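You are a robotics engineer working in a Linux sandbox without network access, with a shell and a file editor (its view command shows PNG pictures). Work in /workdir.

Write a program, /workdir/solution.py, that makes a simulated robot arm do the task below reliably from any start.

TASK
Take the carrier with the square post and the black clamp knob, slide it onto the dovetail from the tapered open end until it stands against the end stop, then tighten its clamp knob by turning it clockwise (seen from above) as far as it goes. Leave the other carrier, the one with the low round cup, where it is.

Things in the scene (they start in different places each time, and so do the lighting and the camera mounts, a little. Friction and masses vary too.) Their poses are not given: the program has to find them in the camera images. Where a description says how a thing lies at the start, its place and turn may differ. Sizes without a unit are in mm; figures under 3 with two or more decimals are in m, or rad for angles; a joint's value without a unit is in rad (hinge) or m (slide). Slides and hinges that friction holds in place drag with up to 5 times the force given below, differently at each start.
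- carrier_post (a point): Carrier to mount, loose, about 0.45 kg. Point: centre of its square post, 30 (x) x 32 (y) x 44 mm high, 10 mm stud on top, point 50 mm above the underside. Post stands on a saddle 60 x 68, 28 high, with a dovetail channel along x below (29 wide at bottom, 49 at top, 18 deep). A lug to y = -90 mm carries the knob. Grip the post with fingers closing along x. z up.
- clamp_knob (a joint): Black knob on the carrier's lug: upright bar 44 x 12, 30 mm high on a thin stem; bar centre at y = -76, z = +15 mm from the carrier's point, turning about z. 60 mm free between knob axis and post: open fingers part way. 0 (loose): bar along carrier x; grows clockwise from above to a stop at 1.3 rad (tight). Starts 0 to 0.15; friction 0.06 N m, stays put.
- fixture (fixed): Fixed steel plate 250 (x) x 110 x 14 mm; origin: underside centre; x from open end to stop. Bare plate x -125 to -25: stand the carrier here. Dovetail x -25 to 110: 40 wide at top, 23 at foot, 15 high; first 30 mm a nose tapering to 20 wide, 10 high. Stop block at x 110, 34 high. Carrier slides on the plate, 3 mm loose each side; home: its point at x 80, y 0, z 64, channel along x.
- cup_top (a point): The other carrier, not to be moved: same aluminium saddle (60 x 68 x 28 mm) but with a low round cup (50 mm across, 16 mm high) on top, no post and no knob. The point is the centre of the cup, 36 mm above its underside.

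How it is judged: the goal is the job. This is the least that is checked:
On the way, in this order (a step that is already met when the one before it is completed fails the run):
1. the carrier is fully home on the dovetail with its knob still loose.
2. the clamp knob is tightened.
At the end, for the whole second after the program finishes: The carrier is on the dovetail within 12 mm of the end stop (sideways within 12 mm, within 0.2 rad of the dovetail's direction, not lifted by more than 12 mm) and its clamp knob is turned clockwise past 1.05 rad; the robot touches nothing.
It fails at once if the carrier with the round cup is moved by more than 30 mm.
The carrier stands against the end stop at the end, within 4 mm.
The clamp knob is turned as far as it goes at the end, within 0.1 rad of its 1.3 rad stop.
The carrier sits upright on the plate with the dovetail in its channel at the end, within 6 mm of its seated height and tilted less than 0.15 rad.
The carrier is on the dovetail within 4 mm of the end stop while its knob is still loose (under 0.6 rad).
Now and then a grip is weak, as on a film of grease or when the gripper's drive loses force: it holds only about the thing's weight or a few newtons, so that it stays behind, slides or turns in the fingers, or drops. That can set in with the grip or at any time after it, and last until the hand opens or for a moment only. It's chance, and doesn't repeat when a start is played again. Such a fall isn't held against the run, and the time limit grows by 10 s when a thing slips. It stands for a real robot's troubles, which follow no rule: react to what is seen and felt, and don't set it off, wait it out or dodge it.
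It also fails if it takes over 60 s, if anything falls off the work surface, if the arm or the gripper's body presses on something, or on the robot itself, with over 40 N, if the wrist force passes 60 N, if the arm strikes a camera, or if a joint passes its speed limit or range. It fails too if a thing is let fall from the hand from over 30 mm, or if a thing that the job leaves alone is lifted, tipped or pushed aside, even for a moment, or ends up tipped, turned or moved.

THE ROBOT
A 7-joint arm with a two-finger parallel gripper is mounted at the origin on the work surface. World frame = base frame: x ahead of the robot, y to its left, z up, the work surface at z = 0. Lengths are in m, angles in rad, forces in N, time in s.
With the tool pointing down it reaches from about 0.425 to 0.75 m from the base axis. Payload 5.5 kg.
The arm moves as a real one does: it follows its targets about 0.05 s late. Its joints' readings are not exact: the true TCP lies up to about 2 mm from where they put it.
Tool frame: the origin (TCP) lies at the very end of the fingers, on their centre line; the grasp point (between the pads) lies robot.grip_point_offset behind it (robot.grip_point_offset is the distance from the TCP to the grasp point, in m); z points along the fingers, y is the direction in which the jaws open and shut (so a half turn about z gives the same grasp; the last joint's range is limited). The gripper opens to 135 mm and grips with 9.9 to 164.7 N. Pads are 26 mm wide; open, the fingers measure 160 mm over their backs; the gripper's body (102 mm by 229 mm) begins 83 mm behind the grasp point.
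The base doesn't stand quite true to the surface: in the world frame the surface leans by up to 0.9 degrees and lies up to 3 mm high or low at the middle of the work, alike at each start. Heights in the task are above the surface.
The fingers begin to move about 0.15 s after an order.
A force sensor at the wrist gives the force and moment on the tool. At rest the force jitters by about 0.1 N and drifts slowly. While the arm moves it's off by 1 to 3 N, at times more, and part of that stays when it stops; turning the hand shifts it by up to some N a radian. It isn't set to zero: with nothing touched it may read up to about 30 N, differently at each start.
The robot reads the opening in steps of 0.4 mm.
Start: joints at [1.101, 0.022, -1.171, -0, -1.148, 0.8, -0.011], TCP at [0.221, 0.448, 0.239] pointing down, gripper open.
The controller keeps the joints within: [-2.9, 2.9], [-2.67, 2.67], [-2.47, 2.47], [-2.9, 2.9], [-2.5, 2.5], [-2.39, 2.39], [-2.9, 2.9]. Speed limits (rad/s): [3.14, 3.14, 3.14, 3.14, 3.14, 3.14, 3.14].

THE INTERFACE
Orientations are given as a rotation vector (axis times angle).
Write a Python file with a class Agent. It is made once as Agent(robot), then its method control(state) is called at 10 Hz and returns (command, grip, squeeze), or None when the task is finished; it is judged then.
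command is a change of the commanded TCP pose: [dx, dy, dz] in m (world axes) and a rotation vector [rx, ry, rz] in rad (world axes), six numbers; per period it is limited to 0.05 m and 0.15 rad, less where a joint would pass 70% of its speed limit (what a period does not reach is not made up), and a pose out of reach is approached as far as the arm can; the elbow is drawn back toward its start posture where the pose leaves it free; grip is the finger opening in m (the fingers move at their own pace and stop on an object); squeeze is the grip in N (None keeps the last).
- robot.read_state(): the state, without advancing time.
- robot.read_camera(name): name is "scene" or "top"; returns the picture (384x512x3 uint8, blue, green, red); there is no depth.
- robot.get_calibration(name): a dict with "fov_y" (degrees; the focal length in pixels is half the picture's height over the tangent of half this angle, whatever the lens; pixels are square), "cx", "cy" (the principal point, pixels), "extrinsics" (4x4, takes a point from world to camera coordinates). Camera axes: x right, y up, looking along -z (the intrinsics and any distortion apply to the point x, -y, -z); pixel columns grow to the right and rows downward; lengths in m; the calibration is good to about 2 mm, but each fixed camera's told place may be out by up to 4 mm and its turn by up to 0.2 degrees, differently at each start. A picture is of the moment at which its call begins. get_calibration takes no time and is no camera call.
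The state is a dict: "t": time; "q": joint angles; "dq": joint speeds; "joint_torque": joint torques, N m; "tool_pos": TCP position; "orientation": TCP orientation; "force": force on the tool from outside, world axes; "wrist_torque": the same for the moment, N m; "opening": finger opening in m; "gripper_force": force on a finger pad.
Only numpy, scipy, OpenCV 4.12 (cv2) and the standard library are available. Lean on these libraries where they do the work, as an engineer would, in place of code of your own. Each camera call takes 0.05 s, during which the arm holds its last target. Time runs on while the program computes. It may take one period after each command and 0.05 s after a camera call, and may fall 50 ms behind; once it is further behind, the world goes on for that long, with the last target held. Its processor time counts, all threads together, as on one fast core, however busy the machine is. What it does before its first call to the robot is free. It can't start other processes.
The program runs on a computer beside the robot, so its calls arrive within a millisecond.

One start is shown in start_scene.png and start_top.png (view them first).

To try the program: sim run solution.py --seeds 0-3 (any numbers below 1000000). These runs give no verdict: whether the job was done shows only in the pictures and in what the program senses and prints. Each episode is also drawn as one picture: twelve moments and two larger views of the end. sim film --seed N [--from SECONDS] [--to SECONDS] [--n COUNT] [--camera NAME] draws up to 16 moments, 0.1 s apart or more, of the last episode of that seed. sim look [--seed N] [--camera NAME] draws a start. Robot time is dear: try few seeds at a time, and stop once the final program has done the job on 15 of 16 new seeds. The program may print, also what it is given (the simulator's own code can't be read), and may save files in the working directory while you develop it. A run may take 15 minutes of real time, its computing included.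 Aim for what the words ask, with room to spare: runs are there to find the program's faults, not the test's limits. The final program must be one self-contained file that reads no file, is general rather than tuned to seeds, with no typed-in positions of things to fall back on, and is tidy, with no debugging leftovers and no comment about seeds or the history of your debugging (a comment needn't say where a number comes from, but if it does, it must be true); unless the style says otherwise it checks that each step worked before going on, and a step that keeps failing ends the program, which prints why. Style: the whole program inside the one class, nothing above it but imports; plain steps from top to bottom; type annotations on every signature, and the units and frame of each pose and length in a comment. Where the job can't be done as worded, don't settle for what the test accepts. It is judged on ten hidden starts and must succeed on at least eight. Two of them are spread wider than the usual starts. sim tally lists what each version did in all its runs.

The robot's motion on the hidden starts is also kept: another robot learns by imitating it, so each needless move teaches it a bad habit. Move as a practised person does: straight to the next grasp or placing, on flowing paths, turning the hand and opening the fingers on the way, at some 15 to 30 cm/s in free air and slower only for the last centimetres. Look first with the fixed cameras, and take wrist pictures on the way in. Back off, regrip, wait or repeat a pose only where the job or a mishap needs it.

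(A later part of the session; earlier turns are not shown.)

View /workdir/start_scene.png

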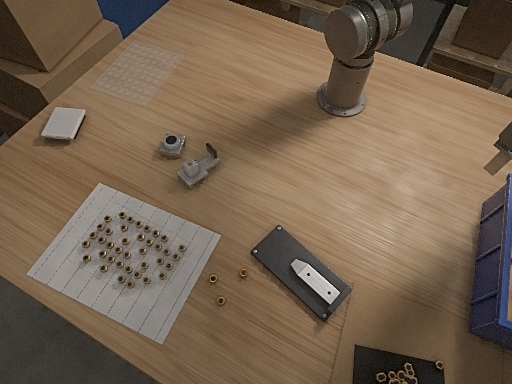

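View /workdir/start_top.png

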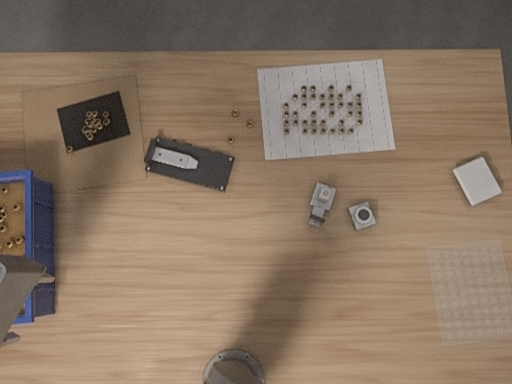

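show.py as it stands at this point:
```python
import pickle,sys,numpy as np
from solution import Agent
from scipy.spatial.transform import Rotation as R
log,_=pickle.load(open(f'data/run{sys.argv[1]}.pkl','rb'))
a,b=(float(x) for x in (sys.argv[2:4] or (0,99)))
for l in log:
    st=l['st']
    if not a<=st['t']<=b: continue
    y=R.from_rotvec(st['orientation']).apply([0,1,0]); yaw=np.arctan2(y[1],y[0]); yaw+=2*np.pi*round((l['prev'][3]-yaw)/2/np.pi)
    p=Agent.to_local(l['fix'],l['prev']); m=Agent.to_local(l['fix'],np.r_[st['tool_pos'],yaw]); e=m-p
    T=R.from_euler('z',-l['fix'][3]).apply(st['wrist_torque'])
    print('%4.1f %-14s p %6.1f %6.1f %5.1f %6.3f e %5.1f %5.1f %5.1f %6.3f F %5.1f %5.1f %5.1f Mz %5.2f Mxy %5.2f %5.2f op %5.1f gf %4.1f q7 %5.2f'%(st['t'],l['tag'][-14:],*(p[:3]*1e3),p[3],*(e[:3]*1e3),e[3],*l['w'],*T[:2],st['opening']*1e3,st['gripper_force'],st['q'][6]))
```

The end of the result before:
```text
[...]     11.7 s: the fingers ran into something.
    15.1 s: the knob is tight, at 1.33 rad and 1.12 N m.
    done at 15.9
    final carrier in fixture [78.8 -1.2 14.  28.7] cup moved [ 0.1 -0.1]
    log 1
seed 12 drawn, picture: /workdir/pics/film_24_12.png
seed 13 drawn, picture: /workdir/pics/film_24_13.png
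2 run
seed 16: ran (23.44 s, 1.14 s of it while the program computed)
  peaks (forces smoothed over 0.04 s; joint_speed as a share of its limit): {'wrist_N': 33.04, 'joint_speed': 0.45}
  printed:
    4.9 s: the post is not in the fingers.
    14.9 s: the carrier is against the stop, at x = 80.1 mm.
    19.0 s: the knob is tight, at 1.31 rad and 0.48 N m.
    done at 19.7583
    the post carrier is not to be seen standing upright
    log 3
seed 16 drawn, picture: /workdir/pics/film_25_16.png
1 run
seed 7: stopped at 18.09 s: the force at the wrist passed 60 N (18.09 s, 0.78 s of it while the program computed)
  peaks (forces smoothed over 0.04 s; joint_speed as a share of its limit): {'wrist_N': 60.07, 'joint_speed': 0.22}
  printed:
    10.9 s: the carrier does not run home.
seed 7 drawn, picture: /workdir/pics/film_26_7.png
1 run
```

```bash
cd /workdir; python3 show.py 2 3.5 17.1 | cut -c1-9,14-150
```

```bash
cd /workdir; python3 show.py 3 3.5 5.6 | cut -c1-150; python3 show.py 1 10.5 16 | cut -c1-150
```

View /workdir/pics/film_26_7.png

View /workdir/pics/film_25_16.png

```text
 3.6 reac       p -487.5  -51.1 115.2 -0.280 e  14.2   0.6   4.5  0.026 F   0.2  -0.1   0.1 Mz -0.02 Mxy -0.02  0.38 op  64.1 gf  0.0 q7  0.07
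 3.7 reac       p -515.9  -47.5 111.2 -0.332 e  14.3   0.4   4.1  0.026 F  -0.6  -0.5   0.2 Mz -0.01 Mxy -0.01  0.38 op  64.1 gf  0.0 q7  0.08
 3.8 reac       p -543.1  -43.1 106.8 -0.382 e  13.9   0.4   3.7  0.025 F  -0.2   0.5  -0.5 Mz -0.02 Mxy -0.04  0.38 op  64.1 gf  0.0 q7  0.08
 3.9 reac       p -564.0  -39.0 100.5 -0.420 e  10.8   0.2   5.3  0.019 F   0.7   0.1  -0.4 Mz -0.01 Mxy  0.02  0.42 op  64.1 gf  0.0 q7  0.08
 4.0 reac       p -576.5  -36.6  91.5 -0.442 e   6.0  -1.2   8.3  0.012 F   0.1  -0.5   1.1 Mz -0.02 Mxy -0.03  0.45 op  64.1 gf  0.0 q7  0.08
 4.1 reac       p -581.0  -35.7  80.0 -0.451 e   2.1  -1.1   8.6  0.004 F   0.2   0.1   0.0 Mz -0.00 Mxy -0.01  0.43 op  64.1 gf  0.0 q7  0.09
 4.2 reac       p -581.0  -35.7  67.0 -0.451 e   0.3  -0.4   7.8  0.001 F   0.0   0.0  -0.8 Mz  0.00 Mxy -0.00  0.38 op  64.1 gf  0.0 q7  0.09
 4.3 reac       p -581.0  -35.7  55.9 -0.451 e   0.5  -0.0   5.8  0.000 F   0.5  -0.1  -0.4 Mz  0.00 Mxy  0.01  0.38 op  64.1 gf  0.0 q7  0.09
 4.4 reac       p -581.0  -35.7  48.3 -0.451 e   0.5   0.1   3.7  0.000 F   0.0  -0.2  -0.2 Mz  0.00 Mxy  0.01  0.38 op  64.1 gf  0.0 q7  0.09
 4.5 reac       p -581.0  -35.7  44.7 -0.451 e   0.5   0.1   1.8  0.000 F  -0.1   0.5   0.6 Mz -0.01 Mxy -0.01  0.40 op  64.1 gf  0.0 q7  0.09
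 4.6 clos       p -581.0  -35.7  44.0 -0.451 e   0.5  -0.1   0.7  0.000 F  -0.0  -0.0   0.0 Mz -0.00 Mxy -0.02  0.40 op  64.1 gf  0.0 q7  0.09
 4.7 clos       p -581.0  -35.7  44.0 -0.451 e   0.4  -0.2   0.6  0.000 F  -0.0   0.1  -0.1 Mz -0.01 Mxy -0.03  0.40 op  64.1 gf  0.0 q7  0.09
 4.8 clos       p -581.0  -35.7  44.0 -0.451 e   0.4  -0.2   0.6  0.000 F   0.0   0.1   0.0 Mz -0.01 Mxy -0.03  0.40 op  59.6 gf  0.0 q7  0.09
 4.9 clos       p -581.0  -35.7  44.0 -0.451 e   0.4  -0.2   0.6  0.000 F  -0.0   0.2   0.0 Mz -0.01 Mxy -0.03  0.40 op  42.2 gf  0.0 q7  0.09
 5.0 stan_plate p -581.0  -35.7  44.0 -0.451 e   0.3  -0.2   0.6 -0.000 F  -1.6   0.7   1.1 Mz -0.02 Mxy  0.01  0.43 op  29.8 gf 39.9 q7  0.09
 5.1 stan_plate p -581.0  -35.7  46.6 -0.451 e   0.4  -0.2  -2.0  0.000 F   0.3  -0.1   0.9 Mz -0.01 Mxy -0.10  0.28 op  29.8 gf 39.9 q7  0.09
 5.2 stan_plate p -581.0  -35.7  53.1 -0.451 e   0.1  -0.9  -7.8  0.000 F   0.3   0.0  -5.4 Mz -0.01 Mxy -0.08  0.43 op  29.8 gf 39.9 q7  0.09
 5.3 stan_plate p -581.0  -35.7  63.5 -0.451 e   0.3  -0.5 -11.4  0.000 F  -0.0  -0.7  -5.4 Mz  0.01 Mxy -0.03  0.40 op  29.8 gf 39.9 q7  0.09
 5.4 stan_plate p -580.8  -37.0  75.3 -0.438 e   0.4   1.4 -10.5 -0.011 F   0.0   0.0   0.9 Mz  0.00 Mxy  0.02  0.36 op  29.8 gf 39.9 q7  0.09
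 5.5 stan_plate p -580.2  -41.6  83.9 -0.393 e  -1.7   2.4  -5.1 -0.026 F  -0.8   0.0   0.0 Mz  0.00 Mxy -0.08  0.41 op  29.8 gf 39.9 q7  0.05
 5.6 stan_plate p -578.7  -50.0  88.6 -0.306 e  -3.4   4.5   1.2 -0.046 F   0.0   0.0   1.8 Mz  0.02 Mxy -0.06  0.44 op  29.8 gf 39.9 q7 -0.01
 5.7 stan_plate p -575.8  -61.2  90.0 -0.186 e  -4.0   7.2   3.4 -0.062 F  -0.0   0.2  -0.2 Mz  0.04 Mxy  0.04  0.38 op  29.8 gf 39.9 q7 -0.10
 5.8 stan_plate p -571.6  -72.7  90.0 -0.051 e  -4.9   7.0   4.0 -0.069 F  -0.0  -0.2   0.0 Mz  0.04 Mxy -0.05  0.39 op  29.8 gf 39.9 q7 -0.22
 5.9 stan_plate p -566.0  -83.1  90.0  0.084 e  -5.6   6.4   3.8 -0.070 F  -0.6  -0.5   0.8 Mz  0.06 Mxy -0.03  0.37 op  29.8 gf 39.9 q7 -0.34
 6.0 stan_plate p -559.1  -92.4  90.0  0.219 e  -6.2   5.9   3.8 -0.070 F   0.0   0.0   0.0 Mz  0.05 Mxy -0.01  0.39 op  29.8 gf 39.9 q7 -0.46
 6.1 stan_plate p -550.7 -100.4  90.0  0.354 e  -6.9   5.3   3.8 -0.070 F  -0.0   0.0   0.2 Mz  0.07 Mxy  0.02  0.37 op  29.8 gf 39.9 q7 -0.58
 6.2 stan_plate p -541.0 -107.2  90.0  0.489 e  -7.6   4.7   3.8 -0.070 F  -0.9   0.6   0.0 Mz  0.02 Mxy  0.00  0.34 op  29.8 gf 39.9 q7 -0.70
 6.3 stan_plate p -529.9 -112.8  90.0  0.624 e  -8.3   4.1   3.8 -0.070 F   0.4   0.3  -0.1 Mz  0.06 Mxy  0.01  0.34 op  29.8 gf 39.9 q7 -0.82
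 6.4 stan_plate p -517.5 -117.3  90.0  0.759 e  -8.9   3.5   3.8 -0.070 F   0.3  -1.3  -0.7 Mz  0.06 Mxy  0.05  0.35 op  29.8 gf 39.9 q7 -0.93
 6.5 stan_plate p -503.6 -120.6  90.0  0.894 e  -9.6   2.9   3.8 -0.070 F  -0.2  -0.0  -0.3 Mz  0.05 Mxy  0.06  0.36 op  29.8 gf 39.9 q7 -1.05
 6.6 stan_plate p -488.4 -122.6  90.0  1.029 e -10.3   1.9   3.8 -0.070 F  -0.3   1.9   0.0 Mz  0.02 Mxy  0.09  0.33 op  29.8 gf 39.9 q7 -1.16
 6.7 stan_plate p -471.8 -123.4  90.0  1.164 e -11.2  -0.1   3.8 -0.070 F  -0.1  -0.0   0.9 Mz  0.06 Mxy  0.09  0.36 op  29.8 gf 39.9 q7 -1.27
 6.8 stan_plate p -453.9 -123.1  90.0  1.299 e -11.8  -1.2   3.0 -0.070 F   0.4  -0.1   0.6 Mz  0.03 Mxy  0.13  0.37 op  29.8 gf 39.9 q7 -1.38
 6.9 stan_plate p -434.6 -121.6  90.0  1.434 e -12.2  -0.7   2.7 -0.070 F   0.0   0.0   0.0 Mz  0.02 Mxy  0.16  0.36 op  29.8 gf 39.9 q7 -1.48
 7.0 stan_plate p -414.1 -118.9  90.0  1.567 e -12.7  -1.5   2.6 -0.069 F   1.3  -0.3  -0.6 Mz  0.05 Mxy  0.10  0.39 op  29.8 gf 39.9 q7 -1.59
 7.1 stan_plate p -392.9 -115.2  90.0  1.697 e -13.0  -2.1   2.6 -0.067 F   0.1  -0.4  -1.1 Mz  0.00 Mxy  0.10  0.38 op  29.8 gf 39.9 q7 -1.69
 7.2 stan_plate p -371.5 -110.7  90.0  1.822 e -13.0  -2.6   2.7 -0.065 F  -1.0   1.9   0.0 Mz -0.01 Mxy  0.10  0.37 op  29.8 gf 39.9 q7 -1.78
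 7.3 stan_plate p -350.1 -105.5  90.0  1.939 e -12.9  -3.1   2.7 -0.062 F  -0.0  -0.0   0.4 Mz  0.01 Mxy  0.12  0.40 op  29.8 gf 39.9 q7 -1.87
 7.4 stan_plate p -328.9  -99.6  90.0  2.051 e -12.8  -3.5   2.7 -0.059 F   0.1  -1.1   0.7 Mz  0.00 Mxy  0.12  0.40 op  29.8 gf 39.9 q7 -1.95
 7.5 stan_plate p -307.8  -93.3  90.0  2.157 e -12.6  -3.8   2.7 -0.056 F   0.4  -0.3   0.1 Mz -0.01 Mxy  0.13  0.40 op  29.8 gf 39.9 q7 -2.02
 7.6 stan_plate p -286.9  -86.6  90.0  2.258 e -12.5  -4.1   2.8 -0.054 F  -0.0  -0.6  -1.3 Mz -0.02 Mxy  0.14  0.41 op  29.8 gf 39.9 q7 -2.09
 7.7 stan_plate p -266.1  -79.6  90.0  2.356 e -12.4  -4.4   2.8 -0.052 F   0.0   0.0   0.0 Mz -0.01 Mxy  0.15  0.43 op  29.8 gf 39.9 q7 -2.15
 7.8 stan_plate p -245.3  -72.2  90.0  2.449 e -12.3  -4.7   2.8 -0.051 F   0.4   0.2   0.5 Mz -0.02 Mxy  0.14  0.44 op  29.8 gf 39.9 q7 -2.21
 7.9 stan_plate p -224.7  -64.5  90.0  2.540 e -12.2  -4.9   2.8 -0.049 F  -0.2  -0.0   0.0 Mz -0.02 Mxy  0.13  0.44 op  29.8 gf 39.9 q7 -2.27
 8.0 stan_plate p -204.2  -56.6  90.0  2.627 e -12.1  -5.2   2.8 -0.048 F  -0.1   0.5   0.0 Mz -0.01 Mxy  0.13  0.46 op  29.8 gf 39.9 q7 -2.32
 8.1 stan_plate p -183.8  -48.4  90.0  2.712 e -12.0  -5.4   2.9 -0.047 F  -0.0   0.3  -0.8 Mz -0.03 Mxy  0.12  0.45 op  29.8 gf 39.9 q7 -2.37
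 8.2 stan_plate p -163.4  -40.0  90.0  2.794 e -11.9  -5.6   2.9 -0.045 F   0.0   0.0  -0.3 Mz -0.02 Mxy  0.14  0.48 op  29.8 gf 39.9 q7 -2.42
 8.3 stan_plate p -143.2  -31.5  90.0  2.873 e -11.8  -5.8   2.9 -0.045 F  -0.2  -1.2   0.5 Mz -0.03 Mxy  0.12  0.48 op  29.8 gf 39.9 q7 -2.46
 8.4 stan_plate p -123.0  -22.7  90.0  2.951 e -11.7  -5.9   2.9 -0.044 F   0.0   0.0   0.0 Mz -0.01 Mxy  0.13  0.50 op  29.8 gf 39.9 q7 -2.50
 8.5 stan_plate p -102.9  -13.8  90.0  3.027 e -11.9  -5.6   2.9 -0.043 F   0.5   0.1   0.0 Mz -0.04 Mxy  0.11  0.50 op  29.8 gf 39.9 q7 -2.54
 8.6 stan_plate p  -86.6   -6.6  89.1  3.087 e -10.4  -4.0   3.7 -0.036 F  -0.1   1.0   0.3 Mz -0.01 Mxy  0.11  0.46 op  29.8 gf 39.9 q7 -2.58
 8.7 stan_plate p  -76.4   -2.0  86.9  3.125 e  -7.6  -1.6   5.9 -0.024 F  -1.4   2.0   0.6 Mz -0.04 Mxy  0.36  0.58 op  29.8 gf 39.9 q7 -2.60
 8.8 stan_plate p  -72.2   -0.1  83.4  3.141 e  -3.2  -1.5   7.5 -0.011 F   0.4  -0.2   0.9 Mz -0.05 Mxy  0.14  0.43 op  29.8 gf 18.0 q7 -2.62
 8.9 stan_plate p  -72.0    0.0  78.9  3.142 e  -0.2  -1.4   6.7 -0.003 F   0.4   0.6   0.4 Mz -0.02 Mxy  0.07  0.46 op  29.8 gf 18.0 q7 -2.62
 9.0 stan_plate p  -72.0    0.0  74.4  3.142 e  -0.2  -0.7   4.8 -0.002 F  -0.9   0.3   0.0 Mz -0.05 Mxy  0.15  0.53 op  29.8 gf 18.0 q7 -2.62
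 9.1 stan_plate p  -72.0    0.0  69.9  3.142 e  -0.1  -0.4   3.6 -0.001 F   0.2   0.0   0.5 Mz -0.04 Mxy  0.10  0.52 op  29.8 gf 18.0 q7 -2.62
 9.2 stan_plate p  -72.0    0.0  65.4  3.142 e   0.0  -0.2   3.1 -0.001 F  -0.5  -0.2   0.1 Mz -0.06 Mxy  0.12  0.50 op  29.8 gf 18.0 q7 -2.62
 9.3 stan_plate p  -72.0    0.0  60.9  3.142 e   0.2  -0.1   2.7 -0.000 F  -0.6  -0.1   0.2 Mz -0.06 Mxy  0.12  0.50 op  29.8 gf 18.0 q7 -2.62
 9.4 stan_plate p  -72.0    0.0  56.4  3.142 e   0.4  -0.6   5.6 -0.000 F  -6.7   4.8  39.7 Mz -0.07 Mxy  1.16  1.89 op  29.8 gf 18.0 q7 -2.62
 9.5 slidme     p  -72.0    0.0  62.0  3.142 e   0.8  -1.2  -0.6 -0.000 F  -2.4   2.3  27.0 Mz -0.06 Mxy  0.57  0.81 op  29.8 gf 18.0 q7 -2.62
 9.6 slidme     p  -69.0   -0.0  62.9  3.142 e  -1.1  -1.0  -1.5  0.001 F  -4.2  -0.6  19.4 Mz -0.08 Mxy -0.01  1.29 op  29.8 gf 40.0 q7 -2.62
 9.7 slidme     p  -63.0   -0.0  63.4  3.142 e  -2.4  -1.4  -2.0  0.003 F  -3.9   0.5  18.2 Mz -0.07 Mxy  0.38  1.37 op  29.8 gf 40.0 q7 -2.62
 9.8 slidme     p  -54.0   -0.0  63.9  3.142 e  -3.7  -1.4  -2.4  0.003 F  -3.7  -0.3  14.4 Mz -0.06 Mxy  0.19  1.21 op  29.8 gf 40.0 q7 -2.61
 9.9 slidme     p  -45.0   -0.0  64.1  3.142 e  -3.6  -1.2  -2.5  0.004 F  -3.1   0.1  13.6 Mz -0.06 Mxy  0.17  1.10 op  29.8 gf 40.0 q7 -2.60
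10.0 slidme     p  -36.0   -0.0  64.4  3.142 e  -3.5  -1.1  -2.7  0.004 F  -2.3  -0.0  12.3 Mz -0.04 Mxy  0.15  1.09 op  29.8 gf 40.0 q7 -2.58
10.1 slidme     p  -27.0   -0.0  64.5  3.142 e  -3.5  -1.0  -2.8  0.004 F  -3.2  -0.6  11.6 Mz -0.07 Mxy  0.17  1.04 op  29.8 gf 40.0 q7 -2.57
10.2 slidme     p  -18.0   -0.0  64.7  3.142 e  -3.5  -0.9  -2.8  0.004 F  -2.3  -0.1  11.1 Mz -0.06 Mxy  0.15  1.02 op  29.8 gf 40.0 q7 -2.56
10.3 slidme     p   -9.0   -0.0  64.8  3.142 e  -3.5  -0.9  -2.9  0.004 F  -2.3  -0.1  10.8 Mz -0.06 Mxy  0.13  1.02 op  29.8 gf 40.0 q7 -2.55
10.4 slidme     p    0.0   -0.0  64.8  3.142 e  -3.5  -0.9  -2.9  0.004 F  -2.6   0.2  11.1 Mz -0.04 Mxy  0.11  0.99 op  29.8 gf 40.0 q7 -2.54
10.5 slidme     p    9.0   -0.0  64.9  3.142 e  -3.5  -0.9  -2.9  0.004 F  -2.2   0.1  10.6 Mz -0.06 Mxy  0.11  0.99 op  29.8 gf 40.0 q7 -2.52
10.6 slidme     p   18.0   -0.0  65.0  3.142 e  -3.5  -0.9  -2.9  0.004 F  -2.7   0.0  11.2 Mz -0.06 Mxy  0.14  0.98 op  29.8 gf 40.0 q7 -2.51
10.7 slidme     p   27.0   -0.0  65.1  3.142 e  -3.5  -0.8  -2.9  0.004 F  -2.4   0.2  10.7 Mz -0.06 Mxy  0.17  1.00 op  29.8 gf 40.0 q7 -2.50
10.8 slidme     p   36.0   -0.0  65.2  3.142 e  -3.5  -0.8  -3.0  0.004 F  -3.4   0.2  10.8 Mz -0.05 Mxy  0.16  0.98 op  29.8 gf 40.0 q7 -2.49
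10.9 slidme     p   45.0   -0.0  65.3  3.142 e  -3.5  -0.8  -3.0  0.004 F  -2.8   0.5  10.6 Mz -0.04 Mxy  0.19  1.00 op  29.8 gf 40.0 q7 -2.48
11.0 slidme     p   54.0   -0.0  65.4  3.142 e  -3.5  -0.7  -3.0  0.004 F  -2.6   1.0  10.8 Mz -0.04 Mxy  0.21  1.00 op  29.8 gf 40.0 q7 -2.47
11.1 slidme     p   62.8   -0.0  65.5  3.142 e  -3.4  -0.7  -3.0  0.004 F  -2.5   0.4  10.7 Mz -0.04 Mxy  0.25  1.04 op  29.8 gf 40.0 q7 -2.46
11.2 slidme     p   68.1   -0.0  65.6  3.142 e  -1.6  -0.7  -3.0  0.005 F  -3.1   0.7  10.2 Mz -0.04 Mxy  0.23  0.98 op  29.8 gf 40.0 q7 -2.45
11.3 slidme     p   71.2   -0.0  65.6  3.142 e  -0.6  -0.7  -3.0  0.005 F  -3.0   0.8  10.2 Mz -0.04 Mxy  0.23  0.99 op  29.8 gf 40.0 q7 -2.45
11.4 slidme     p   73.7   -0.0  65.7  3.142 e  -0.4  -0.6  -3.1  0.004 F  -2.7   1.3   9.9 Mz -0.03 Mxy  0.22  0.98 op  29.8 gf 40.0 q7 -2.44
11.5 slidme     p   76.2   -0.0  65.7  3.142 e  -0.5  -0.6  -3.1  0.004 F  -2.9   1.1  10.1 Mz -0.04 Mxy  0.25  0.97 op  29.8 gf 40.0 q7 -2.44
11.6 slidme     p   78.7   -0.0  65.8  3.142 e  -0.6  -0.6  -3.1  0.004 F  -2.5   1.0  10.3 Mz -0.04 Mxy  0.24  0.98 op  29.8 gf 40.0 q7 -2.44
11.7 slidme     p   81.2   -0.0  65.9  3.142 e  -2.1  -0.5  -3.1  0.004 F -16.2  -4.8  14.2 Mz  0.35 Mxy -1.31  4.71 op  29.8 gf 40.0 q7 -2.44
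11.8 rele       p   83.7   -0.2  66.1  3.142 e  -4.5  -0.2  -3.3  0.003 F -21.5  -3.0  16.4 Mz  0.59 Mxy -1.08  6.06 op  29.8 gf 40.0 q7 -2.43
11.9 rele       p   79.3   -0.4  62.8  3.145 e  -0.1   0.0  -0.1 -0.000 F -19.7  -2.7  42.7 Mz  0.50 Mxy -1.00  5.08 op  29.8 gf 40.0 q7 -2.43
12.0 reac       p   79.1   -0.4  62.6  3.144 e   0.1   0.3  -1.5  0.001 F  19.5   3.1 -12.9 Mz -0.56 Mxy  0.09  0.54 op  34.3 gf  0.0 q7 -2.44
12.1 rele       p   79.1   -0.4  67.0  3.144 e   0.2   0.2  -6.3  0.001 F  19.9   3.5 -12.7 Mz -0.56 Mxy  0.18  0.47 op  42.6 gf  0.0 q7 -2.44
12.2 reac       p   79.4   -0.2  60.8  3.146 e  -0.1   0.1  -0.1 -0.000 F   0.4  -1.2   2.5 Mz -0.01 Mxy  0.03  0.41 op  43.7 gf  0.0 q7 -2.44
12.3 reac       p   79.4   -0.2  65.2  3.146 e  -0.6   0.7  -5.3  0.001 F  -1.9   0.7  -0.4 Mz  0.00 Mxy  0.22  0.64 op  44.1 gf  0.0 q7 -2.44
12.4 reac       p   79.4   -0.2  76.2  3.146 e   0.8  -1.0 -11.0  0.001 F   0.0   0.0  -1.0 Mz  0.01 Mxy  0.01  0.47 op  44.1 gf  0.0 q7 -2.44
12.5 reac       p   79.4   -0.5  92.6  3.138 e   1.3  -1.3 -11.1  0.008 F   0.3   0.1   0.3 Mz  0.00 Mxy  0.04  0.52 op  44.1 gf  0.0 q7 -2.44
12.6 reac       p   79.5   -2.2 108.4  3.100 e   1.8  -0.2  -8.1  0.021 F   0.4   0.2   0.2 Mz  0.01 Mxy  0.05  0.54 op  44.1 gf  0.0 q7 -2.41
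12.7 reac       p   79.6   -5.8 117.6  3.022 e   2.9   1.4  -1.2  0.042 F  -0.2   0.8   0.8 Mz  0.02 Mxy  0.07  0.50 op  44.1 gf  0.0 q7 -2.35
12.8 reac       p   79.8  -11.1 120.8  2.907 e   2.5   3.4   5.0  0.059 F  -0.3  -0.1   0.9 Mz  0.03 Mxy  0.13  0.56 op  44.1 gf  0.0 q7 -2.26
12.9 reac       p   80.0  -17.3 120.8  2.772 e   2.5   4.0   6.7  0.068 F  -0.1  -0.7   0.0 Mz  0.05 Mxy  0.10  0.54 op  44.1 gf  0.0 q7 -2.14
13.0 reac       p   80.2  -23.5 120.8  2.637 e   2.4   4.1   6.3  0.069 F   0.0   0.0  -0.9 Mz  0.04 Mxy  0.09  0.53 op  44.1 gf  0.0 q7 -2.01
13.1 reac       p   80.3  -29.7 120.8  2.502 e   2.4   4.1   6.3  0.068 F   0.1  -0.5  -0.1 Mz  0.05 Mxy  0.11  0.52 op  44.1 gf  0.0 q7 -1.88
13.2 reac       p   80.3  -35.9 120.8  2.367 e   2.5   4.1   6.3  0.068 F   0.1   0.0   0.4 Mz  0.04 Mxy  0.11  0.51 op  44.1 gf  0.0 q7 -1.75
13.3 reac       p   80.3  -42.1 120.8  2.232 e   2.6   4.1   6.4  0.068 F  -0.0   0.3   0.3 Mz  0.04 Mxy  0.10  0.52 op  44.1 gf  0.0 q7 -1.62
13.4 reac       p   80.2  -48.4 120.8  2.097 e   2.6   4.1   6.4  0.068 F   0.7  -0.5  -0.4 Mz  0.00 Mxy  0.14  0.49 op  44.1 gf  0.0 q7 -1.49
13.5 reac       p   80.1  -54.7 120.8  1.962 e   2.7   4.1   6.4  0.068 F  -0.2   0.4  -0.2 Mz  0.01 Mxy  0.12  0.48 op  44.1 gf  0.0 q7 -1.36
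13.6 reac       p   79.9  -61.0 120.8  1.827 e   2.7   4.1   6.5  0.068 F  -0.6  -0.1   0.9 Mz  0.00 Mxy  0.11  0.45 op  44.1 gf  0.0 q7 -1.23
13.7 reac       p   79.7  -67.2 120.7  1.693 e   2.8   4.1   6.6  0.068 F  -0.1   0.4   0.0 Mz  0.00 Mxy  0.13  0.46 op  44.1 gf  0.0 q7 -1.10
13.8 reac       p   79.5  -72.2 117.9  1.587 e   2.8   3.3   8.1  0.056 F   0.2  -0.3   0.0 Mz  0.01 Mxy  0.12  0.46 op  44.1 gf  0.0 q7 -0.99
13.9 reac       p   79.3  -75.2 111.2  1.521 e   2.6   2.7  10.2  0.037 F   0.2   0.0   0.7 Mz -0.01 Mxy  0.08  0.43 op  44.1 gf  0.0 q7 -0.91
14.0 reac       p   79.3  -76.4 100.7  1.496 e   1.8   2.7  15.6  0.019 F  -0.6   1.0   1.3 Mz -0.01 Mxy  0.22  0.49 op  44.1 gf  0.0 q7 -0.87
14.1 reac       p   79.3  -76.4  88.8  1.496 e   2.3   0.7  14.9  0.006 F   0.1  -0.7   0.0 Mz -0.00 Mxy  0.08  0.41 op  44.1 gf  0.0 q7 -0.85
14.2 reac       p   79.3  -76.4  80.1  1.496 e   1.3   0.5   9.4  0.004 F   0.4   0.1  -1.3 Mz  0.00 Mxy  0.12  0.45 op  44.1 gf  0.0 q7 -0.85
14.3 reac       p   79.3  -76.4  75.3  1.496 e   0.4   0.3   5.0  0.002 F  -0.1  -0.0  -0.2 Mz  0.02 Mxy  0.13  0.45 op  44.1 gf  0.0 q7 -0.85
14.4 clos       p   79.3  -76.4  73.8  1.496 e   0.3   0.1   2.3  0.002 F  -0.1   0.0   0.1 Mz  0.00 Mxy  0.13  0.45 op  44.1 gf  0.0 q7 -0.85
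14.5 clos       p   79.3  -76.4  73.8  1.496 e   0.5   0.1   1.3  0.000 F   0.1  -0.1   0.6 Mz -0.01 Mxy  0.12  0.43 op  44.1 gf  0.0 q7 -0.85
14.6 clos       p   79.3  -76.4  73.8  1.496 e   0.5  -0.1   1.1  0.000 F   0.2  -0.1   0.7 Mz -0.01 Mxy  0.11  0.43 op  39.6 gf  0.0 q7 -0.85
14.7 clos       p   79.3  -76.4  73.8  1.496 e   0.4  -0.1   0.9  0.000 F   0.2  -0.0   0.8 Mz -0.00 Mxy  0.11  0.44 op  22.2 gf  0.0 q7 -0.85
14.8 turnb      p   79.3  -76.4  73.8  1.496 e   0.3   0.0   0.8  0.000 F  -0.2   2.4   3.4 Mz  0.14 Mxy  0.84  0.50 op  12.1 gf 17.7 q7 -0.85
14.9 turnb      p   79.3  -76.4  73.8  1.446 e   0.4   0.0   0.8  0.022 F   0.7   4.0   3.9 Mz  0.14 Mxy  1.20  0.30 op  11.7 gf 39.9 q7 -0.82
15.0 turnb      p   79.3  -76.3  73.8  1.346 e   0.3  -0.1   0.8  0.045 F  -0.3   3.4   3.2 Mz  0.13 Mxy  1.08  0.36 op  11.7 gf 39.9 q7 -0.75
15.1 turnb      p   79.3  -76.3  73.8  1.226 e   0.3  -0.1   0.8  0.054 F  -0.5   2.5   3.4 Mz  0.12 Mxy  0.92  0.48 op  11.7 gf 39.9 q7 -0.64
15.2 turnb      p   79.3  -76.3  73.8  1.106 e   0.3  -0.2   0.8  0.054 F  -0.0   2.9   3.8 Mz  0.08 Mxy  0.75  0.63 op  11.7 gf 39.9 q7 -0.52
15.3 turnb      p   79.3  -76.3  73.8  0.986 e   0.3  -0.2   0.8  0.054 F  -1.0   1.5   4.7 Mz  0.04 Mxy  0.63  0.77 op  11.7 gf 39.9 q7 -0.40
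15.4 turnb      p   79.3  -76.3  73.8  0.866 e   0.3  -0.2   0.8  0.054 F  -1.7   0.9   4.8 Mz  0.02 Mxy  0.55  0.97 op  11.7 gf 39.9 q7 -0.28
15.5 turnb      p   79.3  -76.3  73.8  0.746 e   0.3  -0.2   0.8  0.054 F  -1.6   0.5   5.9 Mz -0.01 Mxy  0.49  1.06 op  11.7 gf 39.9 q7 -0.16
15.6 turnb      p   79.3  -76.3  73.8  0.626 e   0.4  -0.3   0.8  0.054 F  -1.7   1.6   5.6 Mz -0.07 Mxy  0.67  0.98 op  11.7 gf 39.9 q7 -0.04
15.7 turnb      p   79.3  -76.3  73.8  0.506 e   0.4  -0.4   0.7  0.054 F  -3.0   2.1  12.1 Mz -0.10 Mxy  0.94  1.23 op  11.7 gf 39.9 q7  0.08
15.8 turnb      p   79.3  -76.3  74.0  0.388 e   0.4  -0.4   0.5  0.053 F  -3.1   2.2  10.7 Mz -0.15 Mxy  0.88  1.29 op  11.7 gf 39.9 q7  0.20
15.9 turnb      p   79.3  -76.3  74.1  0.330 e   0.4  -0.4   0.4  0.027 F  -3.4   2.2  10.9 Mz -0.20 Mxy  0.87  1.29 op  11.7 gf 39.9 q7  0.29
16.0 turnb      p   79.3  -76.3  74.3  0.300 e   0.4  -0.4   0.2  0.014 F  -3.4   2.1  11.7 Mz -0.22 Mxy  0.85  1.37 op  11.7 gf 39.9 q7  0.33
16.1 turnb      p   79.3  -76.3  74.5  0.275 e   0.4  -0.4   0.1  0.011 F  -3.6   1.8  11.5 Mz -0.23 Mxy  0.87  1.39 op  11.7 gf 39.9 q7  0.36
16.2 turnb      p   79.3  -76.3  74.6  0.250 e   0.4  -0.4  -0.1  0.012 F  -4.8   0.9  11.5 Mz  0.18 Mxy  0.60  1.75 op  12.1 gf 39.9 q7  0.38
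16.3 rele       p   79.3  -76.3  74.8  0.225 e   0.4  -0.4  -0.3  0.014 F  -7.1   0.6  11.4 Mz  0.59 Mxy  0.56  2.42 op  12.1 gf 40.6 q7  0.40
16.4 rele       p   79.6  -76.7  74.5  0.239 e  -0.0   0.0  -0.0 -0.008 F  -8.0   0.3  11.4 Mz  0.68 Mxy  0.59  2.64 op  12.1 gf 40.9 q7  0.41
16.5 move       p   79.6  -76.6  74.5  0.231 e   0.6  -0.5   0.0  0.003 F   1.5   0.5   0.6 Mz -0.38 Mxy  0.13  0.28 op  16.6 gf  0.0 q7  0.41
16.6 move       p   79.6  -76.6  78.9  0.231 e   0.8  -0.9  -4.5 -0.001 F   0.3   0.7  -0.5 Mz -0.39 Mxy  0.15  0.41 op  33.9 gf  0.0 q7  0.41
16.7 move       p   79.6  -76.6  89.9  0.231 e   0.3  -0.2  -8.9 -0.001 F   0.7  -0.4   0.2 Mz -0.40 Mxy  0.05  0.43 op  42.6 gf  0.0 q7  0.41
16.8 move       p   79.6  -76.6 104.3  0.231 e   0.1  -0.0  -8.9 -0.001 F   0.3  -0.0   0.8 Mz -0.39 Mxy  0.04  0.39 op  43.7 gf  0.0 q7  0.41
16.9 move       p   79.6  -76.6 117.1  0.231 e   0.3  -0.2  -5.9 -0.001 F   0.1   0.2   1.4 Mz -0.39 Mxy  0.04  0.37 op  44.1 gf  0.0 q7  0.41
17.0 move       p   79.6  -76.6 123.3  0.231 e   0.7  -0.8  -1.1 -0.001 F   0.8  -0.5   2.1 Mz -0.40 Mxy  0.01  0.34 op  44.1 gf  0.0 q7  0.41
17.1            p   79.6  -76.6 124.5  0.231 e   0.5  -0.5   0.7 -0.001 F   0.1   0.0   0.9 Mz -0.39 Mxy  0.04  0.35 op  44.1 gf  0.0 q7  0.41
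```

```text
 3.6 reach          p -314.5   67.4  64.1 -0.798 e   0.2  -0.8   8.8  0.001 F   0.5  -0.7  -0.2 Mz  0.00 Mxy -0.30 -0.02 op  64.1 gf  0.0 q7  0.43
 3.7 reach          p -314.5   67.4  53.6 -0.798 e   0.4  -0.5   6.5  0.001 F   0.0   0.0  -0.7 Mz -0.00 Mxy -0.29 -0.02 op  64.1 gf  0.0 q7  0.43
 3.8 reach          p -314.5   67.4  46.9 -0.798 e   0.5  -0.2   4.0  0.001 F   0.0   0.0   0.0 Mz  0.00 Mxy -0.31 -0.03 op  64.1 gf  0.0 q7  0.43
 3.9 reach          p -314.5   67.4  44.1 -0.798 e   0.5  -0.1   1.9  0.001 F   0.4   0.0   0.0 Mz  0.00 Mxy -0.30 -0.05 op  64.1 gf  0.0 q7  0.43
 4.0 close_on       p -314.5   67.4  44.0 -0.798 e   0.5  -0.2   0.6 -0.000 F   0.0   0.1  -0.1 Mz -0.01 Mxy -0.29 -0.04 op  64.1 gf  0.0 q7  0.43
 4.1 close_on       p -314.5   67.4  44.0 -0.798 e   0.4  -0.4   0.7 -0.000 F   0.1  -0.1  -0.2 Mz  0.00 Mxy -0.29 -0.04 op  64.1 gf  0.0 q7  0.43
 4.2 close_on       p -314.5   67.4  44.0 -0.798 e   0.3  -0.6   0.7 -0.000 F  -0.2  -0.2  -0.1 Mz -0.01 Mxy -0.30 -0.02 op  59.6 gf  0.0 q7  0.43
 4.3 close_on       p -314.5   67.4  44.0 -0.798 e   0.3  -0.8   0.7 -0.000 F   0.0  -0.0  -0.2 Mz -0.01 Mxy -0.28 -0.02 op  42.2 gf  0.0 q7  0.43
 4.4 stand_on_plate p -314.5   67.4  44.0 -0.798 e   0.2  -0.8   0.7 -0.000 F  -0.0   1.5   3.3 Mz -0.00 Mxy  0.05  0.01 op  29.8 gf 39.8 q7  0.43
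 4.5 stand_on_plate p -314.5   67.4  46.6 -0.798 e   0.2  -0.8  -1.9 -0.000 F  -0.1   1.3   5.3 Mz  0.00 Mxy  0.02 -0.08 op  29.8 gf 39.8 q7  0.43
 4.6 stand_on_plate p -314.5   67.4  53.1 -0.798 e   0.2  -0.9  -7.8 -0.000 F  -0.5  -0.2  -4.9 Mz  0.00 Mxy -0.35 -0.04 op  29.8 gf 34.2 q7  0.43
 4.7 stand_on_plate p -314.5   67.4  63.5 -0.798 e   0.6   0.2 -10.9 -0.000 F  -0.5  -0.4  -4.6 Mz -0.02 Mxy -0.42 -0.09 op  29.8 gf 32.6 q7  0.43
 4.8 stand_on_plate p -313.5   69.1  75.3 -0.792 e  -0.0  -0.4  -9.5 -0.006 F   0.5  -0.5   1.3 Mz  0.00 Mxy -0.41 -0.04 op  29.4 gf 32.5 q7  0.43
 4.9 put_down       p -309.2   75.2  83.9 -0.769 e  -3.1  -3.1  -5.3 -0.015 F  -1.0   0.2   4.4 Mz -0.01 Mxy -0.31  0.09 op   5.3 gf  0.0 q7  0.42
 5.0 release        p -312.3   72.1  78.6 -0.783 e   1.1   2.8   4.2  0.007 F   1.7   3.5   5.5 Mz  0.00 Mxy  0.04 -0.18 op   0.8 gf  0.0 q7  0.41
 5.1 release        p -311.1   74.9  82.8 -0.777 e  -0.1  -0.3  -0.3 -0.004 F   1.1   1.1   3.6 Mz  0.00 Mxy -0.19 -0.08 op   0.4 gf  0.0 q7  0.41
 5.2 move           p -311.3   74.5  82.5 -0.781 e  -0.1  -0.3   0.6  0.000 F   0.5   0.0   5.4 Mz  0.00 Mxy -0.33 -0.03 op   4.9 gf  0.0 q7  0.41
 5.3 move           p -311.3   74.5  86.9 -0.781 e  -0.1  -0.2  -2.6  0.000 F   0.6   0.4   3.9 Mz -0.00 Mxy -0.29 -0.05 op  22.2 gf  0.0 q7  0.41
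 5.4 move           p -311.3   74.5  97.9 -0.781 e  -0.2  -0.6  -6.1  0.000 F   0.1  -0.0   3.3 Mz  0.00 Mxy -0.34 -0.04 op  42.2 gf  0.0 q7  0.41
 5.5 move           p -309.3   73.8 114.5 -0.776 e  -1.7   0.2  -7.8 -0.004 F   0.0   0.3   3.7 Mz -0.00 Mxy -0.28 -0.01 op  59.9 gf  0.0 q7  0.41
 5.6 move           p -301.0   70.9 132.2 -0.757 e  -5.0   1.1  -7.6 -0.011 F  -0.4   0.3   4.4 Mz -0.01 Mxy -0.30  0.02 op  63.3 gf  0.0 q7  0.41
10.5 slide_home     p   45.0    0.0  65.6  0.000 e  -3.6  -1.2  -2.6 -0.000 F  -1.8  -0.1  11.0 Mz -0.02 Mxy -0.07  0.42 op  29.8 gf 40.0 q7  0.46
10.6 slide_home     p   54.0    0.0  65.7  0.000 e  -3.6  -1.2  -2.6 -0.000 F  -2.3  -0.3  10.1 Mz -0.03 Mxy -0.07  0.41 op  29.8 gf 40.0 q7  0.47
10.7 slide_home     p   62.8    0.0  65.7  0.000 e  -3.5  -1.2  -2.6 -0.000 F  -1.2  -0.3  10.8 Mz -0.01 Mxy -0.08  0.42 op  29.8 gf 40.0 q7  0.48
10.8 slide_home     p   68.1    0.0  65.8  0.000 e  -1.6  -1.2  -2.7  0.000 F  -1.1  -0.2   9.8 Mz -0.01 Mxy -0.07  0.39 op  29.8 gf 40.0 q7  0.49
10.9 slide_home     p   71.2    0.0  65.8  0.000 e  -0.6  -1.1  -2.7  0.000 F  -1.2  -0.4  10.1 Mz -0.00 Mxy -0.08  0.41 op  29.8 gf 40.0 q7  0.49
11.0 slide_home     p   73.7    0.0  65.9  0.000 e  -0.5  -1.1  -2.7 -0.000 F  -1.2  -0.2   9.9 Mz  0.00 Mxy -0.09  0.40 op  29.8 gf 40.0 q7  0.50
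11.1 slide_home     p   76.2    0.0  65.9  0.000 e  -0.6  -1.1  -2.7 -0.000 F  -1.3  -0.0   9.7 Mz -0.01 Mxy -0.09  0.40 op  29.8 gf 40.0 q7  0.50
11.2 slide_home     p   78.7    0.0  66.0  0.000 e  -0.6  -1.1  -2.7 -0.000 F  -1.4  -0.2   9.4 Mz -0.02 Mxy -0.10  0.39 op  29.8 gf 40.0 q7  0.50
11.3 slide_home     p   81.2    0.0  66.0  0.000 e  -2.5  -1.0  -2.7 -0.001 F -16.6  -3.6  13.6 Mz  0.51 Mxy -1.12  4.47 op  29.8 gf 40.0 q7  0.51
11.4 release        p   83.7   -0.1  66.2  0.000 e  -4.9  -0.9  -2.8 -0.002 F -22.7  -3.2  14.9 Mz  0.68 Mxy -1.07  6.07 op  29.8 gf 40.0 q7  0.51
11.5 release        p   78.9   -1.0  63.4 -0.002 e  -0.0  -0.0  -0.0 -0.000 F -19.3  -0.0  18.0 Mz  0.72 Mxy -0.36  5.09 op  29.8 gf 40.0 q7  0.51
11.6 reach          p   78.8   -1.0  63.4 -0.002 e   0.1   0.2  -0.5 -0.000 F  20.7   3.0 -10.7 Mz -0.68 Mxy -0.09 -0.17 op  34.3 gf  0.0 q7  0.51
11.7 release        p   78.8   -1.0  67.8 -0.002 e   0.1   0.1  -4.9 -0.000 F  20.2   2.9 -10.4 Mz -0.70 Mxy -0.09 -0.13 op  42.6 gf  0.0 q7  0.51
11.8 reach          p   79.0   -0.9  62.9 -0.003 e  -0.0  -0.0  -0.0 -0.000 F  -0.8  -0.1   0.0 Mz  0.00 Mxy -0.11 -0.05 op  43.7 gf  0.0 q7  0.51
11.9 reach          p   79.0   -0.9  67.3 -0.003 e  -0.0  -0.0  -4.4 -0.000 F  -0.2  -0.4   0.1 Mz  0.00 Mxy -0.14 -0.04 op  44.1 gf  0.0 q7  0.51
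12.0 reach          p   79.0   -0.9  78.3 -0.003 e   0.3  -0.6 -10.6 -0.000 F   0.1  -0.4  -1.4 Mz  0.01 Mxy -0.14 -0.04 op  44.1 gf  0.0 q7  0.51
12.1 reach          p   79.0   -1.6  94.4  0.007 e   1.1  -0.6 -12.1 -0.004 F   0.2   0.0   0.0 Mz  0.00 Mxy -0.14 -0.06 op  44.1 gf  0.0 q7  0.50
12.2 reach          p   79.1   -4.7 109.7  0.047 e   2.7   0.6  -7.8 -0.016 F   0.6   0.1   1.0 Mz  0.00 Mxy -0.12 -0.06 op  44.1 gf  0.0 q7  0.48
12.3 reach          p   79.3  -10.8 118.5  0.129 e   2.8   3.0   0.7 -0.034 F  -0.4   0.8   2.3 Mz  0.00 Mxy -0.07 -0.02 op  44.1 gf  0.0 q7  0.41
12.4 reach          p   79.5  -19.7 121.4  0.246 e   2.8   4.4   4.5 -0.050 F   0.0   0.0   0.0 Mz  0.01 Mxy -0.12 -0.07 op  44.1 gf  0.0 q7  0.30
12.5 reach          p   79.7  -29.9 121.4  0.381 e   2.8   5.1   5.7 -0.058 F   0.1  -0.9  -0.8 Mz  0.00 Mxy -0.12 -0.08 op  44.1 gf  0.0 q7  0.17
12.6 reach          p   79.7  -40.2 121.4  0.516 e   2.8   5.1   5.3 -0.058 F   0.2   0.0  -1.1 Mz -0.02 Mxy -0.11 -0.08 op  44.1 gf  0.0 q7  0.03
12.7 reach          p   79.6  -50.5 121.4  0.651 e   2.8   5.2   5.3 -0.058 F   0.0   0.0   0.0 Mz -0.01 Mxy -0.10 -0.09 op  44.1 gf  0.0 q7 -0.11
12.8 reach          p   79.4  -60.8 121.4  0.786 e   2.9   5.1   5.3 -0.059 F   0.2   0.0   0.3 Mz -0.04 Mxy -0.10 -0.12 op  44.1 gf  0.0 q7 -0.25
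12.9 reach          p   79.2  -69.2 119.0  0.896 e   2.9   4.1   6.6 -0.048 F  -0.1   0.1   0.1 Mz -0.03 Mxy -0.10 -0.12 op  44.1 gf  0.0 q7 -0.38
13.0 reach          p   79.0  -74.6 112.7  0.966 e   2.9   2.5   8.5 -0.030 F  -0.0  -0.6   0.1 Mz -0.04 Mxy -0.10 -0.13 op  44.1 gf  0.0 q7 -0.47
13.1 reach          p   78.9  -76.8 102.6  0.996 e   2.5   1.7  12.3 -0.012 F  -0.7  -0.1   0.6 Mz -0.02 Mxy -0.16 -0.16 op  44.1 gf  0.0 q7 -0.52
13.2 reach          p   78.9  -77.0  90.6  0.997 e   2.2   0.9  14.8  0.001 F  -0.2   1.1   0.5 Mz  0.00 Mxy -0.07 -0.14 op  44.1 gf  0.0 q7 -0.54
13.3 reach          p   78.9  -77.0  81.4  0.997 e   1.8   0.2  10.2  0.001 F   0.8   0.1  -1.0 Mz -0.00 Mxy -0.08 -0.15 op  44.1 gf  0.0 q7 -0.54
13.4 reach          p   78.9  -77.0  76.2  0.997 e   0.9   0.6   5.5  0.001 F  -0.1   0.2  -0.5 Mz  0.00 Mxy -0.01 -0.11 op  44.1 gf  0.0 q7 -0.54
13.5 close_on       p   78.9  -77.0  74.4  0.997 e   0.5   0.2   2.6 -0.000 F   0.0   0.0   0.0 Mz  0.00 Mxy -0.08 -0.14 op  44.1 gf  0.0 q7 -0.54
13.6 close_on       p   78.9  -77.0  74.4  0.997 e   0.2  -0.1   1.4  0.000 F  -0.2   0.1   0.2 Mz -0.00 Mxy -0.07 -0.14 op  44.1 gf  0.0 q7 -0.54
13.7 close_on       p   78.9  -77.0  74.4  0.997 e   0.2  -0.3   1.2  0.000 F   0.0  -0.1   0.7 Mz  0.00 Mxy -0.08 -0.15 op  39.6 gf  0.0 q7 -0.54
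13.8 close_on       p   78.9  -77.0  74.4  0.997 e   0.3  -0.3   1.0  0.000 F  -2.2   0.6   2.8 Mz  0.22 Mxy -0.11  0.34 op  22.2 gf 11.2 q7 -0.54
13.9 close_on       p   78.9  -77.0  74.4  0.997 e   0.4  -0.7   1.1 -0.000 F  -1.2  -0.7   1.5 Mz  0.19 Mxy -0.20  0.16 op  13.6 gf 16.2 q7 -0.54
14.0 turn_knob      p   78.9  -77.0  74.4  0.997 e   0.4  -0.8   0.9 -0.000 F  -2.2  -1.4   5.6 Mz  0.17 Mxy -0.38  0.45 op  13.2 gf 16.9 q7 -0.54
14.1 turn_knob      p   78.9  -77.0  74.4  0.947 e   0.4  -0.9   0.8  0.027 F  -3.4  -0.5   7.9 Mz  0.18 Mxy -0.04  0.58 op  11.7 gf 39.7 q7 -0.52
14.2 turn_knob      p   78.9  -77.0  74.4  0.847 e   0.5  -1.0   0.7  0.049 F  -2.7  -0.9   8.0 Mz  0.21 Mxy -0.05  0.63 op  11.7 gf 39.7 q7 -0.44
14.3 turn_knob      p   78.9  -77.0  74.4  0.727 e   0.6  -1.2   0.7  0.058 F  -3.6  -0.8   8.8 Mz  0.25 Mxy -0.05  0.69 op  11.7 gf 39.7 q7 -0.33
14.4 turn_knob      p   78.9  -77.0  74.4  0.607 e   0.6  -1.3   0.6  0.058 F  -2.9  -1.3  10.2 Mz  0.28 Mxy -0.01  0.73 op  11.7 gf 39.7 q7 -0.21
14.5 turn_knob      p   78.9  -77.0  74.5  0.487 e   0.7  -1.4   0.5  0.058 F  -2.8  -0.5  10.5 Mz  0.31 Mxy  0.20  0.73 op  11.7 gf 39.9 q7 -0.09
14.6 turn_knob      p   78.9  -77.0  74.7  0.379 e   0.7  -1.5   0.4  0.053 F  -3.9  -1.2   9.9 Mz  0.31 Mxy  0.30  0.84 op  11.7 gf 39.9 q7  0.02
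14.7 turn_knob      p   78.9  -77.0  74.7  0.325 e   0.7  -1.6   0.3  0.029 F  -4.7  -0.4  10.7 Mz  0.31 Mxy  0.30  1.12 op  11.7 gf 39.9 q7  0.10
14.8 turn_knob      p   78.9  -77.0  74.9  0.298 e   0.8  -1.6   0.2  0.017 F  -4.7   0.1  11.0 Mz  0.31 Mxy  0.41  1.09 op  11.7 gf 39.9 q7  0.14
14.9 turn_knob      p   78.9  -77.0  75.0  0.273 e   0.8  -1.7   0.0  0.016 F  -4.0   0.9  10.4 Mz  0.33 Mxy  0.53  0.97 op  11.7 gf 40.0 q7  0.17
15.0 turn_knob      p   78.9  -77.0  75.2  0.248 e   0.7  -1.7  -0.1  0.016 F  -8.4   1.1   9.5 Mz  0.66 Mxy  0.58  2.26 op  11.7 gf 40.0 q7  0.19
15.1 release        p   78.9  -77.0  75.2  0.223 e   0.5  -1.8  -0.2  0.018 F  -7.5   1.9   8.2 Mz  1.12 Mxy  0.64  1.98 op  12.1 gf 40.6 q7  0.22
15.2 release        p   79.4  -78.8  75.0  0.240 e  -0.0  -0.9  -0.9 -0.007 F -10.7  -1.8  19.8 Mz  1.20 Mxy  0.06  2.99 op  12.1 gf 40.8 q7  0.22
15.3 move           p   79.4  -79.7  74.1  0.234 e   0.3  -1.1  -2.0  0.005 F   1.2   0.1  -0.1 Mz  0.16 Mxy -0.03 -0.14 op  16.6 gf  0.0 q7  0.22
15.4 move           p   79.4  -79.7  78.5  0.234 e  -0.2  -0.1  -6.5  0.002 F   0.7  -0.2  -1.0 Mz  0.16 Mxy -0.11 -0.05 op  33.9 gf  0.0 q7  0.22
15.5 move           p   79.4  -79.7  89.5  0.234 e  -0.4   0.2  -8.3  0.001 F   0.6   0.2  -0.9 Mz  0.15 Mxy -0.12 -0.03 op  42.6 gf  0.0 q7  0.22
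15.6 move           p   79.4  -79.7 103.9  0.234 e  -0.1  -0.4  -7.6  0.001 F   0.0  -0.2  -0.1 Mz  0.14 Mxy -0.12 -0.07 op  43.7 gf  0.0 q7  0.22
15.7 move           p   79.4  -79.7 116.7  0.234 e   0.1  -0.8  -5.3  0.000 F   0.1  -0.8   0.4 Mz  0.14 Mxy -0.13 -0.08 op  44.1 gf  0.0 q7  0.22
15.8 move           p   79.4  -79.7 122.9  0.234 e   0.2  -0.9  -1.4 -0.000 F   0.2  -1.0   0.9 Mz  0.14 Mxy -0.13 -0.06 op  44.1 gf  0.0 q7  0.22
15.9                p   79.4  -79.7 124.1  0.234 e   0.1  -0.7   0.6 -0.000 F   0.5  -0.5   0.8 Mz  0.15 Mxy -0.13 -0.07 op  44.1 gf  0.0 q7  0.22
16.0                p   80.2  -78.3 127.6  0.236 e  -1.2  -1.2  -2.2 -0.002 F   0.4  -0.1  -0.0 Mz  0.15 Mxy -0.12 -0.06 op  44.1 gf  0.0 q7  0.22
```

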